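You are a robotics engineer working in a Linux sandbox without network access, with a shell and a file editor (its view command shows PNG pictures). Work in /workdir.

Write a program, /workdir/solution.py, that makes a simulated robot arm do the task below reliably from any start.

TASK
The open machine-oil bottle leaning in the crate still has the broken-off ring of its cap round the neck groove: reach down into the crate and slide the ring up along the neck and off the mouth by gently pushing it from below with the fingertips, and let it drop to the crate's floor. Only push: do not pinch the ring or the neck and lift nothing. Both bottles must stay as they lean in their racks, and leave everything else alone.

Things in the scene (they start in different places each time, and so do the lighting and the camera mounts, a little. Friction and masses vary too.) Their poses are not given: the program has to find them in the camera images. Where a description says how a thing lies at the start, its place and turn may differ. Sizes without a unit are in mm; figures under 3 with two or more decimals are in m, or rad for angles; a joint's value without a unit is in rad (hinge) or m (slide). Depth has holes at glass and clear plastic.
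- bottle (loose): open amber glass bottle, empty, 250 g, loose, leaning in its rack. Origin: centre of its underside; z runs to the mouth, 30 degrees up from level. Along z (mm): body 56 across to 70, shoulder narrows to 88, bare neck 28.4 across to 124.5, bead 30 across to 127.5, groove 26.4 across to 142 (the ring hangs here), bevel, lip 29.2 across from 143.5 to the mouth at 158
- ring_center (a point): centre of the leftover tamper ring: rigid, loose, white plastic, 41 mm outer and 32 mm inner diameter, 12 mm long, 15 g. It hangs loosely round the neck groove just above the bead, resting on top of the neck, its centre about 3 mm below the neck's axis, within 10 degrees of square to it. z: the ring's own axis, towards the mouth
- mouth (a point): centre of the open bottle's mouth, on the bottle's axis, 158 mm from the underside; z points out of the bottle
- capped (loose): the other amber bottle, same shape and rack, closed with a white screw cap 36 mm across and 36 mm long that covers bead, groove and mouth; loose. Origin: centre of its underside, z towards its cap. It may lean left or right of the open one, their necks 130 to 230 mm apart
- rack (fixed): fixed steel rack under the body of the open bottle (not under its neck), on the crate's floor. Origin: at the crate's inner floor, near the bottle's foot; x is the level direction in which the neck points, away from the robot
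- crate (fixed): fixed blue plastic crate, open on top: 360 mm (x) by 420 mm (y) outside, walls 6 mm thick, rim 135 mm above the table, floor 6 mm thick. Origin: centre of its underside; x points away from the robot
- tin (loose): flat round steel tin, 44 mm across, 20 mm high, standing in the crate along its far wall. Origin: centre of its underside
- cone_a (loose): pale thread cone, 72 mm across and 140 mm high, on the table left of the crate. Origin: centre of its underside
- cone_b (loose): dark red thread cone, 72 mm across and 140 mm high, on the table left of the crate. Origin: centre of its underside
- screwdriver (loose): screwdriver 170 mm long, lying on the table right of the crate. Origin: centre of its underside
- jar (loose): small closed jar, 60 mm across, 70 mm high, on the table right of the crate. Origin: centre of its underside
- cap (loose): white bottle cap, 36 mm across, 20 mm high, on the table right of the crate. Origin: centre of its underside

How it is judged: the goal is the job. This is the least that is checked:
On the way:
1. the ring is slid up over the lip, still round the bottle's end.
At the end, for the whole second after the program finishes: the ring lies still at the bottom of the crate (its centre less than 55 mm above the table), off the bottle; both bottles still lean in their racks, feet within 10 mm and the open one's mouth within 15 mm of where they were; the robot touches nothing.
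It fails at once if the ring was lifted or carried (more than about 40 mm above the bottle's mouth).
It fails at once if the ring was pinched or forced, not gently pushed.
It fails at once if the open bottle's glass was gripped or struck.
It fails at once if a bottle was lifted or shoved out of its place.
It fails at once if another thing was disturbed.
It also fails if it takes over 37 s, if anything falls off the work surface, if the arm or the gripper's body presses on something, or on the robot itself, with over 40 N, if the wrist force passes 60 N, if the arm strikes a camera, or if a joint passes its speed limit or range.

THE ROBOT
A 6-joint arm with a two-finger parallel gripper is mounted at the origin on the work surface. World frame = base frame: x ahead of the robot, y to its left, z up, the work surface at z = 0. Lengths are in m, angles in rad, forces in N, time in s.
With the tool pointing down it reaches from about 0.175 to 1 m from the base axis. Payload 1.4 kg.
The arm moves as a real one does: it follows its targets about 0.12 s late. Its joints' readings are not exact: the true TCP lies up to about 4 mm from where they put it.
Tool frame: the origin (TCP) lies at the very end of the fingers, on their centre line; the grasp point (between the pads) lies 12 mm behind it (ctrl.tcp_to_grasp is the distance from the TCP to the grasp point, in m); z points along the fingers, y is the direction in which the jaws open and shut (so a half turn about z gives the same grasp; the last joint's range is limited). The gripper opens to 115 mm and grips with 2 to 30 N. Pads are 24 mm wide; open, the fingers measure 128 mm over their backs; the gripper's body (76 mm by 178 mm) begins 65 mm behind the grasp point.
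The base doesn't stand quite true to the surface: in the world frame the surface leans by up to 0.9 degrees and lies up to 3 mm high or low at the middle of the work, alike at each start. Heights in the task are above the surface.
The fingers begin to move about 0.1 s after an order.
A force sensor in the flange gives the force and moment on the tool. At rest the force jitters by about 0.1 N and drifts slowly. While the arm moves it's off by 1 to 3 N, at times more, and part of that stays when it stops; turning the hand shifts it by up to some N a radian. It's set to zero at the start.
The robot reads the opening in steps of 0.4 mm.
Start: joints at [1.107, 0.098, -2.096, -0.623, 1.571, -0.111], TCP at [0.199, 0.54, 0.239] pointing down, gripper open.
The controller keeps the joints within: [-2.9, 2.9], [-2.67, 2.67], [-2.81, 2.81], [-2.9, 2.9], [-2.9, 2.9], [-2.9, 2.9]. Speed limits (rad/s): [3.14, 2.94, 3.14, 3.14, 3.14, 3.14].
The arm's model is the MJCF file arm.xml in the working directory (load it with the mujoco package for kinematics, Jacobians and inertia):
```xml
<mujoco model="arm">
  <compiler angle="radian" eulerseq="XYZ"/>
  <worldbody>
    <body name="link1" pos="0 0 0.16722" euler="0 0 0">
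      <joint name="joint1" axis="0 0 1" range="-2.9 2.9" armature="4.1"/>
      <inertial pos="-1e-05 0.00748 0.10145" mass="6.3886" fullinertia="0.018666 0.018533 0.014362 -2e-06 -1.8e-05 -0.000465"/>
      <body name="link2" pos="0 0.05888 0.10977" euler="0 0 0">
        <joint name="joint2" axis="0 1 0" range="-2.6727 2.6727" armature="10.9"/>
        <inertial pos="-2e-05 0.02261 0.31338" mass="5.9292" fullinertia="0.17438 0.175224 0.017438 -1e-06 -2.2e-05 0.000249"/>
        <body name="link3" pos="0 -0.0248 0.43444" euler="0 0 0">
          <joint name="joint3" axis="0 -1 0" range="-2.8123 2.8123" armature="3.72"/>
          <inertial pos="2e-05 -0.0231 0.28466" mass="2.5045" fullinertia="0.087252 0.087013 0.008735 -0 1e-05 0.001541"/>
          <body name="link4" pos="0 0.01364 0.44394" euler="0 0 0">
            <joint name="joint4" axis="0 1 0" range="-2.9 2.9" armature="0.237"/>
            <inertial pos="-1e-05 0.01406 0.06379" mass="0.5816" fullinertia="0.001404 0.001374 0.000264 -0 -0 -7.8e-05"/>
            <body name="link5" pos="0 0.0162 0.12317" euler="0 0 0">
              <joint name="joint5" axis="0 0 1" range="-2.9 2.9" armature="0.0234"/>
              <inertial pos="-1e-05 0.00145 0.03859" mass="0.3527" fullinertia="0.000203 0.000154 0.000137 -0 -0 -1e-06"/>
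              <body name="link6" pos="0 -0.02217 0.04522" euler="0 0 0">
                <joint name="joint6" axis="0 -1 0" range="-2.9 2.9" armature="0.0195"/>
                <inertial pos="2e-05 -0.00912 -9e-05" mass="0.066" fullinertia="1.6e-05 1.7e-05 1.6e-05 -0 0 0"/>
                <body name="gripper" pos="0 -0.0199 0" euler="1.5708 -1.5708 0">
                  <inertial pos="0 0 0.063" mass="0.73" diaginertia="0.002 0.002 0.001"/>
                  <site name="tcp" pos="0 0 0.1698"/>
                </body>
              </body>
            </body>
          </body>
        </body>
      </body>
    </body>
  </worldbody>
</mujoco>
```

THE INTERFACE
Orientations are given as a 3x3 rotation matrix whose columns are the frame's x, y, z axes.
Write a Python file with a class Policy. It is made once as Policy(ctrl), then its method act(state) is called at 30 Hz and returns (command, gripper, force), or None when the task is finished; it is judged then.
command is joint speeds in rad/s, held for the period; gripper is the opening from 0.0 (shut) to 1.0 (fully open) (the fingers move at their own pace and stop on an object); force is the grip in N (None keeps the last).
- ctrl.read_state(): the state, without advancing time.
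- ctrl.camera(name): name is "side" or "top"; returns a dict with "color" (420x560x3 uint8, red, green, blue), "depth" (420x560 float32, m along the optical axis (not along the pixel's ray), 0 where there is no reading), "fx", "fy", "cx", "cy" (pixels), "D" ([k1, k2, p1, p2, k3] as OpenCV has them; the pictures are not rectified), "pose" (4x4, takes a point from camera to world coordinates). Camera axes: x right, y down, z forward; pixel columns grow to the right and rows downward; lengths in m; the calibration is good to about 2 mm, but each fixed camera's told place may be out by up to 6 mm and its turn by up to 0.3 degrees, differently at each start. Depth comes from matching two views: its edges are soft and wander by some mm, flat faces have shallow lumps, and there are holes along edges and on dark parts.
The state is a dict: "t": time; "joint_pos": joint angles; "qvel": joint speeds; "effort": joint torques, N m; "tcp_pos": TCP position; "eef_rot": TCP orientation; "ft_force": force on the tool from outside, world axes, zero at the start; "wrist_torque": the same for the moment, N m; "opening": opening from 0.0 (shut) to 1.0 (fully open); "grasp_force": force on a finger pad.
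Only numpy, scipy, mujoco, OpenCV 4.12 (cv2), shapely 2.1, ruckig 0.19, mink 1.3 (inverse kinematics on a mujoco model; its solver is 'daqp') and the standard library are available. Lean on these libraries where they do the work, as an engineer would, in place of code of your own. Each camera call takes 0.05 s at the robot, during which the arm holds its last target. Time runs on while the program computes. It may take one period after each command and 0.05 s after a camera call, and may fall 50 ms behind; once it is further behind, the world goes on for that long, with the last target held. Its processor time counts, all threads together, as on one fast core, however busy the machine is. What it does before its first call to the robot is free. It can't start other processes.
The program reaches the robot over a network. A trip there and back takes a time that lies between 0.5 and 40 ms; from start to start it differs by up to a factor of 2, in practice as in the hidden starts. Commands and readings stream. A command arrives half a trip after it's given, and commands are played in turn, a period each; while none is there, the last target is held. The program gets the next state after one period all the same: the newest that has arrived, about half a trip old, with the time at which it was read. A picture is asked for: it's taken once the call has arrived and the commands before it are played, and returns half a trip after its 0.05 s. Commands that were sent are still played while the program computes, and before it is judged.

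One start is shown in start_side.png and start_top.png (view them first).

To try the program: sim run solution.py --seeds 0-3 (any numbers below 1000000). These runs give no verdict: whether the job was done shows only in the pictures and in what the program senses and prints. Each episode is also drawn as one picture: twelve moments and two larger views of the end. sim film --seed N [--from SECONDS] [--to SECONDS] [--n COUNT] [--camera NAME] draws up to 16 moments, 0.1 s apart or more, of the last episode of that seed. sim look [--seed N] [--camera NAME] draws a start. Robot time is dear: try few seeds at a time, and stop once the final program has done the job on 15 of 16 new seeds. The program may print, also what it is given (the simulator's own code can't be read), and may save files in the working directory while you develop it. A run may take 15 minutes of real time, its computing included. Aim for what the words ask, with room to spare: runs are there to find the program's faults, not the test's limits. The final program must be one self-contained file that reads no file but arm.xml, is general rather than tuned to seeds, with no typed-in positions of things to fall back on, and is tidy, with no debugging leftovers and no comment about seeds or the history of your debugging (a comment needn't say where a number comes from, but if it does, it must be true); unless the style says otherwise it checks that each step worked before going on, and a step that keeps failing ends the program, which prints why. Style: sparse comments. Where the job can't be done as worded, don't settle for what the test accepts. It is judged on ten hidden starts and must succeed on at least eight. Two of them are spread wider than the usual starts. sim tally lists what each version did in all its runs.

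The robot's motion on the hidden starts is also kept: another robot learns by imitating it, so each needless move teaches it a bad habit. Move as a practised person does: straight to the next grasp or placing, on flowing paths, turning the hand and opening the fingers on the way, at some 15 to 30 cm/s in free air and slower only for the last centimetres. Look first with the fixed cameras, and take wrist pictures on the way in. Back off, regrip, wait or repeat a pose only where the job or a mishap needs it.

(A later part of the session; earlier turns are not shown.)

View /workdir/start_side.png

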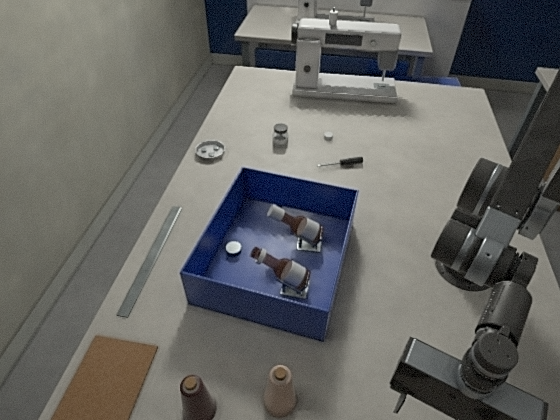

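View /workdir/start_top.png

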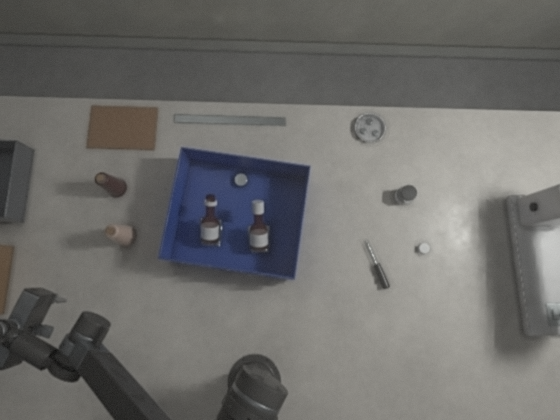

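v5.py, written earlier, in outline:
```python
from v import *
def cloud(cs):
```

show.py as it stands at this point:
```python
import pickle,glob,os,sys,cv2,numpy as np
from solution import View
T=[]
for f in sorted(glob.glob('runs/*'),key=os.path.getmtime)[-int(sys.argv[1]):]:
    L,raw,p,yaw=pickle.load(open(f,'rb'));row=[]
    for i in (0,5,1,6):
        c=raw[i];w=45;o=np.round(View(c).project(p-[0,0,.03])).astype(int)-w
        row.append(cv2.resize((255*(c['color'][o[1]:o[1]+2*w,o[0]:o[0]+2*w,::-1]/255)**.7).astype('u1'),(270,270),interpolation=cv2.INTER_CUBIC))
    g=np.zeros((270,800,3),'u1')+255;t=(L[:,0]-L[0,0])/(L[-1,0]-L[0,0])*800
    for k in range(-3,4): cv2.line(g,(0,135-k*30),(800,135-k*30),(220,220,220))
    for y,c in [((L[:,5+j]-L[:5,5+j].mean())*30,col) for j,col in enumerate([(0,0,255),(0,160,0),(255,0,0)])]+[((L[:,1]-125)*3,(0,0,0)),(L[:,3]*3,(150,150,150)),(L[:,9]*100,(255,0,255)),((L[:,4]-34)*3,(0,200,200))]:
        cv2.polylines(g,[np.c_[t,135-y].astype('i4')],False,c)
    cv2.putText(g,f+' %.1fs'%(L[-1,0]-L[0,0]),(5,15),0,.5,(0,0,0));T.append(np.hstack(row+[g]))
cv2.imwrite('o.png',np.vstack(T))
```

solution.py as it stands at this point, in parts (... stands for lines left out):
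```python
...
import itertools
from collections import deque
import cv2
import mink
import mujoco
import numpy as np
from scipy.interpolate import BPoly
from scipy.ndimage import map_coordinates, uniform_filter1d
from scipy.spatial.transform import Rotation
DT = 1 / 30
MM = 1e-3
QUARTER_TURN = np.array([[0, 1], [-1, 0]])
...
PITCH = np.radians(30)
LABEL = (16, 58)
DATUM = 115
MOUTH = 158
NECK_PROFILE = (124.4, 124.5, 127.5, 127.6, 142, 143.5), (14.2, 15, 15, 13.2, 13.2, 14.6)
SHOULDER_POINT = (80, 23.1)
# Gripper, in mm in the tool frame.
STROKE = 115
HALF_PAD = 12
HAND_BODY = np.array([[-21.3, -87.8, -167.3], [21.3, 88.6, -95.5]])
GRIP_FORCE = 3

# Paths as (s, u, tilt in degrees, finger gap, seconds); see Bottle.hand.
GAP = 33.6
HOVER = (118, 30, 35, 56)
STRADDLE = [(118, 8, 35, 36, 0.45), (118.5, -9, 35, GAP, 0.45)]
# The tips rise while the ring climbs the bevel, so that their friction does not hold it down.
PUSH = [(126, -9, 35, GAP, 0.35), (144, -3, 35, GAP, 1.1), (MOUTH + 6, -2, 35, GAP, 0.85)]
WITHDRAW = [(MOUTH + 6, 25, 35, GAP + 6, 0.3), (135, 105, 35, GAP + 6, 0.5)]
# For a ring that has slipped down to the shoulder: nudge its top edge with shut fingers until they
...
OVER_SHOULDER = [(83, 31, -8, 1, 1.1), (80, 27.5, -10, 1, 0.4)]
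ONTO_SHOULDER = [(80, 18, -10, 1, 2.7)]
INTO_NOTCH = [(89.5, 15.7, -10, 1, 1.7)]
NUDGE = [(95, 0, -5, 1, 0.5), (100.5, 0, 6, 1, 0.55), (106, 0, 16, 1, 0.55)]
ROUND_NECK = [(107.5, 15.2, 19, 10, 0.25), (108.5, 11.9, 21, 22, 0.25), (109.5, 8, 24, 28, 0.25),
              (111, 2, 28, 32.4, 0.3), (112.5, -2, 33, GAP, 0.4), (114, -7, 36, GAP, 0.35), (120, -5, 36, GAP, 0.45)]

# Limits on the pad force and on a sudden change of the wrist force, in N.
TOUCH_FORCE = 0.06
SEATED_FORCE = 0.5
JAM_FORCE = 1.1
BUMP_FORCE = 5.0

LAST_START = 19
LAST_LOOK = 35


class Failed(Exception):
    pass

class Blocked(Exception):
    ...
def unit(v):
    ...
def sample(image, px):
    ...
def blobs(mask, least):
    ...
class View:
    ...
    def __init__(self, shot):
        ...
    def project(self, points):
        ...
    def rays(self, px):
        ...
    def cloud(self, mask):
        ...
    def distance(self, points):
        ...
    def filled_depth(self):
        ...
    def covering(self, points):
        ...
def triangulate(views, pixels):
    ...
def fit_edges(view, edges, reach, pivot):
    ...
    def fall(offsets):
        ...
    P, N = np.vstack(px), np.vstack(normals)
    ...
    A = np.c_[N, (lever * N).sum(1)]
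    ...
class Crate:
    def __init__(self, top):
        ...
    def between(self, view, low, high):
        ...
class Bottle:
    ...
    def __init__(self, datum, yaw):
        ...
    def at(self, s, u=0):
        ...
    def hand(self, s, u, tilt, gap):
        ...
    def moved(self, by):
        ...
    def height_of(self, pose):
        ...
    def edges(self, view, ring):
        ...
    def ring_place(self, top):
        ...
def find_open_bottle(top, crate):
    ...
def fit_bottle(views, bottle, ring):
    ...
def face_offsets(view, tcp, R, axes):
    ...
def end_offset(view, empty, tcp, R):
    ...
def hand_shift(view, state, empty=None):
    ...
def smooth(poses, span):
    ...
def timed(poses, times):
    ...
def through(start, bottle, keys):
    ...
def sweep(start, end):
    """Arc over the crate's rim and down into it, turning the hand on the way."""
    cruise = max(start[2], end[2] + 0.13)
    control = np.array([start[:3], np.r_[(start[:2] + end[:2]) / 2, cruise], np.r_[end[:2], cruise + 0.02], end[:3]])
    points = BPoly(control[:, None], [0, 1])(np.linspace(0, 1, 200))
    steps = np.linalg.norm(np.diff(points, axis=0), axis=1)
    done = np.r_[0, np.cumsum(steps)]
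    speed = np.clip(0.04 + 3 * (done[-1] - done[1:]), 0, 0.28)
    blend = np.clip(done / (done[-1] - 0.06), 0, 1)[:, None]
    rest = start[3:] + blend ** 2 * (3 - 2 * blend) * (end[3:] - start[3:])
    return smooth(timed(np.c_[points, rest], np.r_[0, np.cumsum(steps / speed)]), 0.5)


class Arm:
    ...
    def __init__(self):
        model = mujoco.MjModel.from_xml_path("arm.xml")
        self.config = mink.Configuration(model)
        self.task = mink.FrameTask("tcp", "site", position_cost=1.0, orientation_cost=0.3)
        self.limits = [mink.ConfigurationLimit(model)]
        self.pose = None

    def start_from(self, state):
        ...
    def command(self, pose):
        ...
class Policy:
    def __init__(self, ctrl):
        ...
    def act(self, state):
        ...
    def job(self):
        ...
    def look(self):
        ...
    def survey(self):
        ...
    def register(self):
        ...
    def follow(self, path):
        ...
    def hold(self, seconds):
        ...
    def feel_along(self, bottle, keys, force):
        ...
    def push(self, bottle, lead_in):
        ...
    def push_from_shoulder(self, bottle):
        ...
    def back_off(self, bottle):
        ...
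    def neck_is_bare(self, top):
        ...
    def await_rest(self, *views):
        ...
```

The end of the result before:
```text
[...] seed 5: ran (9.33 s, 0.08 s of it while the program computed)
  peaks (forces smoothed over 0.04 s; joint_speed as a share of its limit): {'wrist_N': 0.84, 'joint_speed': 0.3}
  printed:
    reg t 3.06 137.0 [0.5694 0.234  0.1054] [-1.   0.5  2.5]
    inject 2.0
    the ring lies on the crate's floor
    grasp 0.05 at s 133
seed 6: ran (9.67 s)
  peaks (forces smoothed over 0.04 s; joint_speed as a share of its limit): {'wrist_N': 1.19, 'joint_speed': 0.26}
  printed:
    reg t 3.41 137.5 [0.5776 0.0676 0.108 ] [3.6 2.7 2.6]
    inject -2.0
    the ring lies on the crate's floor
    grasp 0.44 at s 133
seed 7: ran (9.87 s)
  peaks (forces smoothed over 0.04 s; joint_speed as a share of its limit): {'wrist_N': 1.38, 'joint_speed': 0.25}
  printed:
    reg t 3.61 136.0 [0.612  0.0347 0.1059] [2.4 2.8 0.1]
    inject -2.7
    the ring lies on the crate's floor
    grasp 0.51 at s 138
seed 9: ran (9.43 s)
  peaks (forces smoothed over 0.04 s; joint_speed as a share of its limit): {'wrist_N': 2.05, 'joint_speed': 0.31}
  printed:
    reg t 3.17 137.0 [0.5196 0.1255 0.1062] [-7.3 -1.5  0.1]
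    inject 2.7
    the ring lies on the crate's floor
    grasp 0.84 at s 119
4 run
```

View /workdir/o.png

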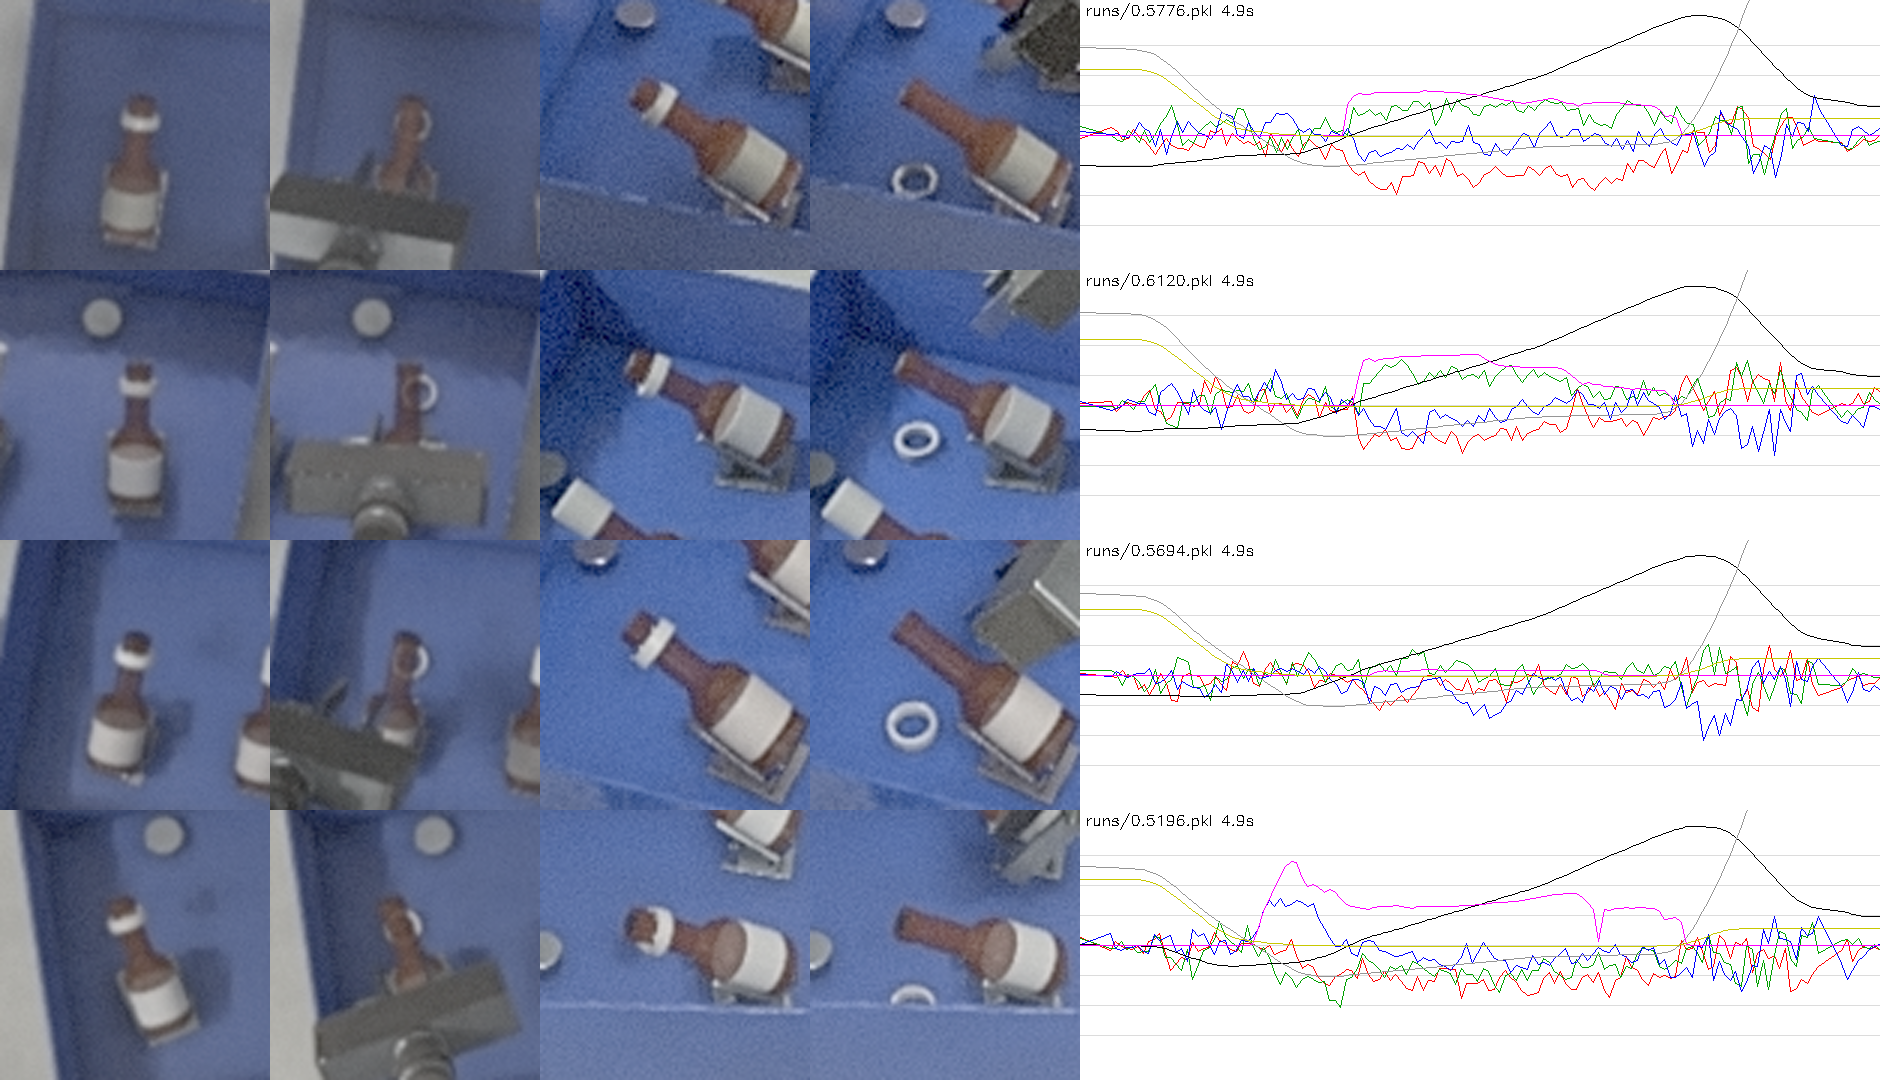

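```bash
cd /workdir; cat > t14.py <<'E'
from solution import *
import pickle,glob
from shapely.geometry import Polygon,Point
np.set_printoptions(precision=3,suppress=True,linewidth=200)
A=Arm();q0=np.array([1.107, 0.098, -2.096, -0.623, 1.571, -0.111])
def go(p):
    A.config.update(q0);st=np.array([.199,.54,.239,1.218,0,115]);Q=[];V=[]
    for x in sweep(st,p): V.append(abs(A.command(x)[0]).max());Q.append(A.config.q.copy())
    return np.array(Q),max(V)
for f in sorted(glob.glob('runs/*')):
    L,raw,p,yaw=pickle.load(open(f,'rb'));cr=Crate(View(raw[0]));b=Bottle(p,yaw);poly=Polygon(cr.corners[:,:2]).buffer(.004);o=[]
    for tilt in (35,31):
        go(b.hand(118,-9,tilt,34));w=A.config.data.xpos[4].copy();ax=A.config.data.xmat[4].reshape(3,3)[:,1]
        d=[poly.exterior.distance(Point((w+k*ax)[:2]))*(-1 if poly.contains(Point((w+k*ax)[:2])) else 1) for k in(-.04,0,.04)];o+=[np.array(d),round(w[2]-(p[2]-.1085+.135),3)]
    print(f,*o)
for x,y,yaw in ((.42,0,0),(.42,0,.5),(.40,-.1,-.5),(.45,-.35,.55),(.45,.35,-.55),(.75,.35,.5),(.75,-.35,-.5),(.45,-.35,-.55)):
    b=Bottle(np.array([x,y,.108]),yaw);Q,v=go(b.hand(118,-9,35,34));e=np.linalg.norm(A.config.data.site_xpos[0]-A.pose[:3]);print(x,y,yaw,Q.min(0),Q.max(0),round(v,2),round(e,5),A.config.data.xpos[4])
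# wrist housing shape
o=pickle.load(open(sorted(glob.glob('hov/*'))[0],'rb'));from v5 import cloud,plot
st,tp,sd=o[3];A.config.update(st['joint_pos']);w=A.config.data.xpos[4].copy();R=A.config.data.xmat[4].reshape(3,3).copy();P,ok,C=cloud(sd);Q=(P[ok]-w)@R;m=(abs(Q)<.13).all(1)
cv2.imwrite('o.png',np.hstack([plot(Q[m],C[ok][m],ax,(-.13,-.13),2500,(650,650)) for ax in((2,0),(2,1),(1,0))]))
E
python t14.py
cat > lk.sh <<'E'
for s in $(seq $1 $2); do f=$(sim look --seed $s --camera top | sed 's/picture: //'); mv $f looks/$s.png; done
E
bash lk.sh 40 99; python - <<'E'
import cv2,numpy as np
T=[]
for s in range(40,100):
    im=cv2.imread('looks/%d.png'%s);m=im.astype(float)
    b=((m[...,0]>m[...,2]*1.4)&(m[...,0]>40)).astype('u1');b[:100]=0
    N,L,S,C=cv2.connectedComponentsWithStats(b);i=1+S[1:,4].argmax();x,y=(S[i,:2]+S[i,2:4]//2-70)
    t=cv2.resize(im[y:y+140,x:x+140],(196,196),interpolation=cv2.INTER_CUBIC);cv2.putText(t,str(s),(2,14),0,.5,(0,255,255));T.append(t)
cv2.imwrite('o2.png',np.vstack([np.hstack(T[i:i+10]) for i in range(0,60,10)]))
E
```

View /workdir/o.png

View /workdir/o2.png

```text
runs/0.4965.pkl [0.062 0.068 0.074] 0.038 [0.057 0.062 0.068] 0.057
runs/0.4997.pkl [0.096 0.083 0.069] 0.044 [0.089 0.076 0.064] 0.062
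runs/0.5074.pkl [0.1   0.089 0.078] 0.038 [0.095 0.084 0.073] 0.056
runs/0.5196.pkl [0.089 0.084 0.079] 0.04 [0.083 0.078 0.074] 0.058
runs/0.5529.pkl [0.052 0.063 0.073] 0.042 [0.047 0.057 0.067] 0.06
runs/0.5532.pkl [0.052 0.062 0.073] 0.042 [0.047 0.057 0.066] 0.06
runs/0.5694.pkl [0.05  0.071 0.093] 0.057 [0.044 0.065 0.085] 0.074
runs/0.5776.pkl [0.058 0.062 0.067] 0.039 [0.052 0.057 0.061] 0.057
runs/0.5851.pkl [0.084 0.061 0.038] 0.045 [0.077 0.055 0.032] 0.063
runs/0.5855.pkl [0.084 0.061 0.038] 0.045 [0.077 0.054 0.032] 0.063
runs/0.6120.pkl [0.063 0.068 0.072] 0.037 [0.058 0.062 0.067] 0.056
runs/0.6157.pkl [0.103 0.086 0.07 ] 0.049 [0.096 0.08  0.064] 0.066
runs/0.6470.pkl [0.099 0.079 0.058] 0.042 [0.093 0.072 0.052] 0.06
0.42 0 0 [-0.218 -0.38  -2.812 -2.516  1.571 -0.179] [ 1.106  0.763 -2.094 -0.621  1.695 -0.013] 1.68 0.0 [0.157 0.014 0.173]
0.42 0 0.5 [-0.393 -0.406 -2.812 -2.188  1.571 -0.794] [ 1.106  0.6   -2.094 -0.621  2.034 -0.112] 1.3 0.0 [ 0.162 -0.016  0.201]
0.4 -0.1 -0.5 [-0.357 -0.552 -2.812 -2.532  1.383 -0.148] [ 1.106  0.771 -2.094 -0.621  1.581  0.299] 2.0 0.0 [ 0.156 -0.007  0.172]
0.45 -0.35 0.55 [-0.997 -0.718 -2.749 -1.164  1.571 -1.542] [ 1.106  0.438 -2.094 -0.621  2.181 -0.112] 1.08 0.0 [ 0.239 -0.282  0.266]
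0.45 0.35 -0.55 [ 0.76   0.031 -2.33  -1.394  0.982 -0.115] [ 1.106  0.517 -2.094 -0.621  1.574  1.266] 1.84 0.0 [0.235 0.289 0.238]
0.75 0.35 0.5 [ 0.334  0.098 -2.11  -1.637  1.571 -0.255] [ 1.106  0.88  -1.724 -0.621  1.665 -0.112] 0.67 0.0 [0.515 0.23  0.173]
0.75 -0.35 -0.5 [-0.516 -0.231 -2.505 -1.644  1.561 -0.363] [ 1.106  0.882 -1.722 -0.621  1.67   0.014] 0.66 0.0 [ 0.513 -0.236  0.172]
0.45 -0.35 -0.55 [-0.835 -0.712 -2.812 -2.09   1.571 -0.279] [ 1.106  0.671 -2.094 -0.621  1.733 -0.112] 1.31 0.0 [ 0.238 -0.192  0.174]
```

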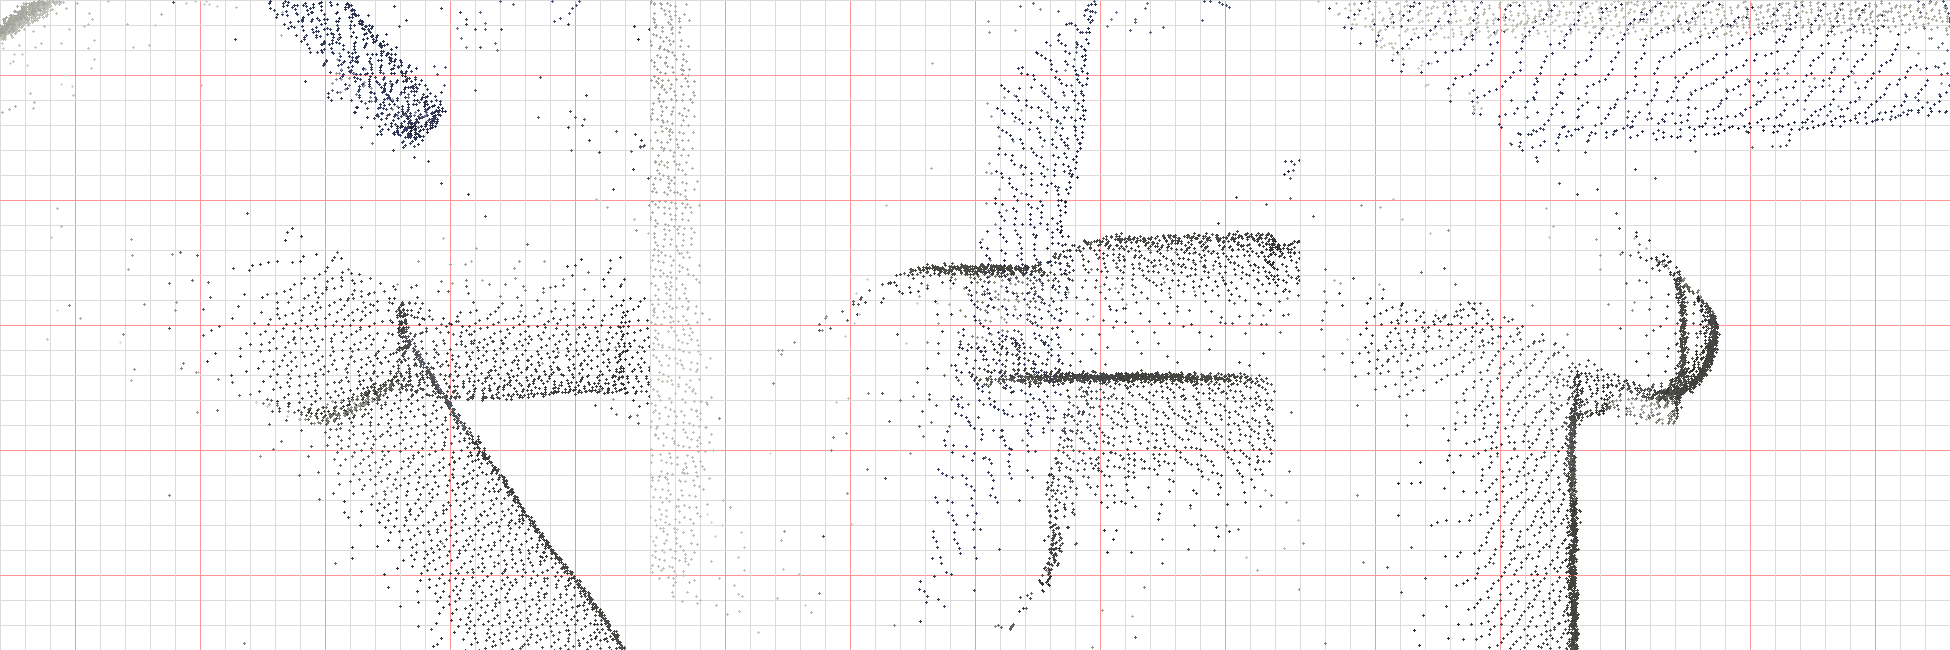

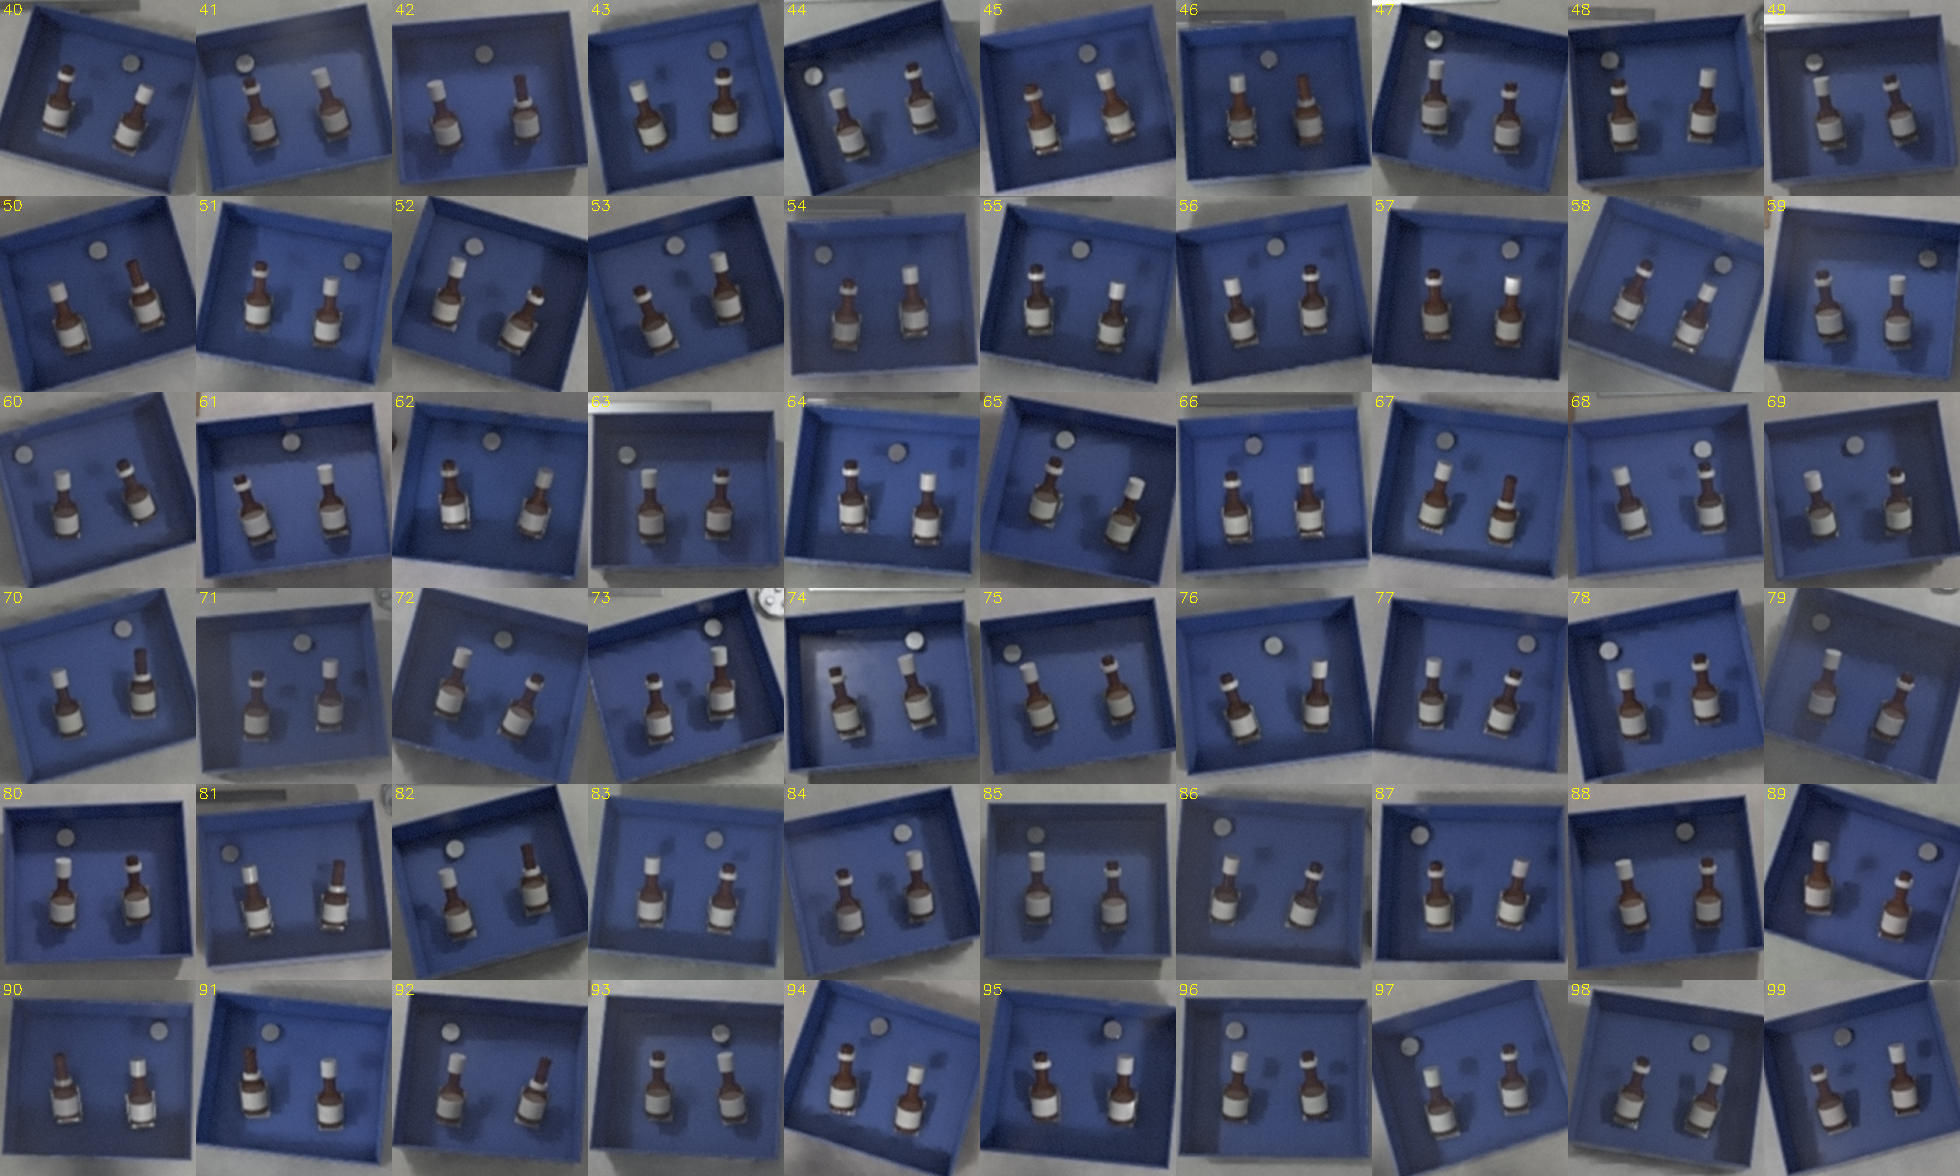

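```bash
cd /workdir; python - <<'E'
s=open('solution.py').read()
def sub(a,b):
    global s
    assert s.count(a)==1,a
    s=s.replace(a,b)
def cut(a,b,new):
    global s
    i=s.index(a);j=s.index(b,i) if b else len(s);s=s[:i]+new+s[j:]
sub("GAP = 33.6","GAP = 34")
cut("NUDGE =","# Limits on",'''NUDGE = [(95, 0, -5, 1, 0.5), (101.5, 0, 6, 1, 0.55), (108, 0, 16, 1, 0.55)]
ROUND_NECK = [(109, 14.9, 18, 10, 0.25), (110, 11.2, 20, 22, 0.25), (111, 7, 23, 28, 0.25), (112, 1, 28, 31.4, 0.3),
              (113, -3, 33, 32, 0.35), (114.5, -7, 36, 32.4, 0.3), (121, -6, 36, GAP, 0.45)]

''')
cut("    control = np.array([start[:3]","    points = BPoly",'''    midway = (start[:2] + end[:2]) / 2
    midway *= max(1.0, ELBOW_ROOM / np.linalg.norm(midway))
    control = np.array([start[:3], np.r_[midway, cruise], np.r_[end[:2], cruise + 0.02], end[:3]])
''')
sub("LAST_START = 19","ELBOW_ROOM = 0.52  # m from the base axis; a tilted hand passing much nearer folds the elbow to its limit\nLAST_START = 19")
sub("mink.ConfigurationLimit(model)","mink.ConfigurationLimit(model, min_distance_from_limits=0.02)")
open('solution.py','w').write(s)
E
python t14.py | tail -8; cat solution.py log.py > d3.py; sim run d3.py --seeds 4,42,46,50,90,91 | grep -v drawn; python show.py 6
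```

View /workdir/o.png

```text
0.42 0 0 [-0.218 -0.221 -2.792 -2.516  1.567 -0.191] [ 1.106  0.763 -2.094 -0.621  1.695  0.006] 1.34 0.0 [0.157 0.014 0.173]
0.42 0 0.5 [-0.393 -0.24  -2.792 -2.188  1.571 -0.794] [ 1.106  0.6   -2.094 -0.621  2.034 -0.112] 1.06 0.0 [ 0.162 -0.016  0.201]
0.4 -0.1 -0.5 [-0.357 -0.294 -2.792 -2.532  1.377 -0.18 ] [ 1.106  0.771 -2.094 -0.621  1.586  0.311] 1.49 0.0 [ 0.156 -0.007  0.172]
0.45 -0.35 0.55 [-0.997 -0.35  -2.618 -1.164  1.571 -1.542] [ 1.106  0.438 -2.094 -0.621  2.181 -0.112] 0.83 0.0 [ 0.239 -0.282  0.266]
0.45 0.35 -0.55 [ 0.76   0.031 -2.33  -1.394  0.982 -0.115] [ 1.106  0.517 -2.094 -0.621  1.574  1.266] 1.84 0.0 [0.235 0.289 0.238]
0.75 0.35 0.5 [ 0.334  0.098 -2.11  -1.637  1.571 -0.255] [ 1.106  0.88  -1.724 -0.621  1.665 -0.112] 0.67 0.0 [0.515 0.23  0.173]
0.75 -0.35 -0.5 [-0.516 -0.19  -2.473 -1.644  1.558 -0.357] [ 1.106  0.882 -1.722 -0.621  1.664  0.019] 0.64 0.0 [ 0.513 -0.236  0.172]
0.45 -0.35 -0.55 [-0.835 -0.334 -2.691 -2.09   1.571 -0.272] [ 1.106  0.671 -2.094 -0.621  1.733 -0.112] 0.7 0.0 [ 0.238 -0.192  0.174]
seed 4: ran (18.55 s)
  peaks (forces smoothed over 0.04 s; joint_speed as a share of its limit): {'wrist_N': 1.82, 'joint_speed': 0.39}
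  printed:
    reg t 3.51 95.5 [0.5528 0.0181 0.1082] [ 2.9 -0.1  7.8]
    the ring lies below the groove
    touch 20.965108729080068 t 7.70
    touch 17.312803989408454 t 9.57
    the ring lies on the crate's floor
    grasp 0.78 at s 91
seed 42: ran (26.34 s)
  peaks (forces smoothed over 0.04 s; joint_speed as a share of its limit): {'wrist_N': 6.71, 'joint_speed': 0.29}
  printed:
    reg t 4.14 94.0 [ 0.5107 -0.1849  0.1061] [-0.2  0.6 -4. ]
    the ring lies below the groove
    touch 26.779472089828698 t 6.70
    touch 16.434621384767745 t 8.77
    the fingers met resistance
    reg t 15.11 94.0 [ 0.5112 -0.1851  0.1066] [ 0.3  0.5 -3.4]
    the ring lies below the groove
    touch 25.56471227512959 t 18.00
    touch 17.19519743720561 t 19.90
    the fingers met resistance
    stopped: the ring is still on the neck
    grasp 3.67 at s 112
seed 46: ran (17.83 s)
  peaks (forces smoothed over 0.04 s; joint_speed as a share of its limit): {'wrist_N': 1.51, 'joint_speed': 0.32}
  printed:
    reg t 4.13 96.0 [ 0.6525 -0.1212  0.1044] [-0.1  2.3 -1.5]
    the ring lies below the groove
    touch 26.786911191699634 t 6.69
    touch 15.998931448679441 t 8.86
    the ring lies on the crate's floor
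    grasp 0.64 at s 92
seed 50: ran (18.12 s)
  peaks (forces smoothed over 0.04 s; joint_speed as a share of its limit): {'wrist_N': 1.82, 'joint_speed': 0.39}
  printed:
    reg t 3.44 96.5 [0.5599 0.0617 0.107 ] [6.1 7.8 4.2]
    the ring lies below the groove
    touch 22.140191766414876 t 7.30
    touch 17.4600625210244 t 9.13
    the ring lies on the crate's floor
    grasp 0.80 at s 91
seed 90: ran (31.01 s)
  peaks (forces smoothed over 0.04 s; joint_speed as a share of its limit): {'wrist_N': 6.9, 'joint_speed': 0.42}
  printed:
    reg t 3.34 96.5 [0.5295 0.0779 0.1085] [-0.3  4.6 -0.7]
    the ring lies below the groove
    touch 20.724249431880498 t 7.60
    touch 17.449114392001363 t 9.43
    the fingers met resistance
    reg t 15.71 96.0 [0.5298 0.0778 0.1094] [0.1 4.5 0.2]
    the ring lies below the groove
    touch 19.43737655214272 t 20.33
    touch 18.07170882101447 t 22.03
    the ring lies on the crate's floor
    grasp 4.14 at s 112
seed 91: ran (18.47 s)
  peaks (forces smoothed over 0.04 s; joint_speed as a share of its limit): {'wrist_N': 1.84, 'joint_speed': 0.37}
  printed:
    reg t 3.31 96.5 [0.6069 0.1308 0.108 ] [ 2.7 -3.2 -1.7]
    the ring lies below the groove
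    touch 20.026780311263188 t 7.77
    touch 17.92116948879821 t 9.50
    the ring is off, but out of sight
    grasp 0.80 at s 90
6 run
```

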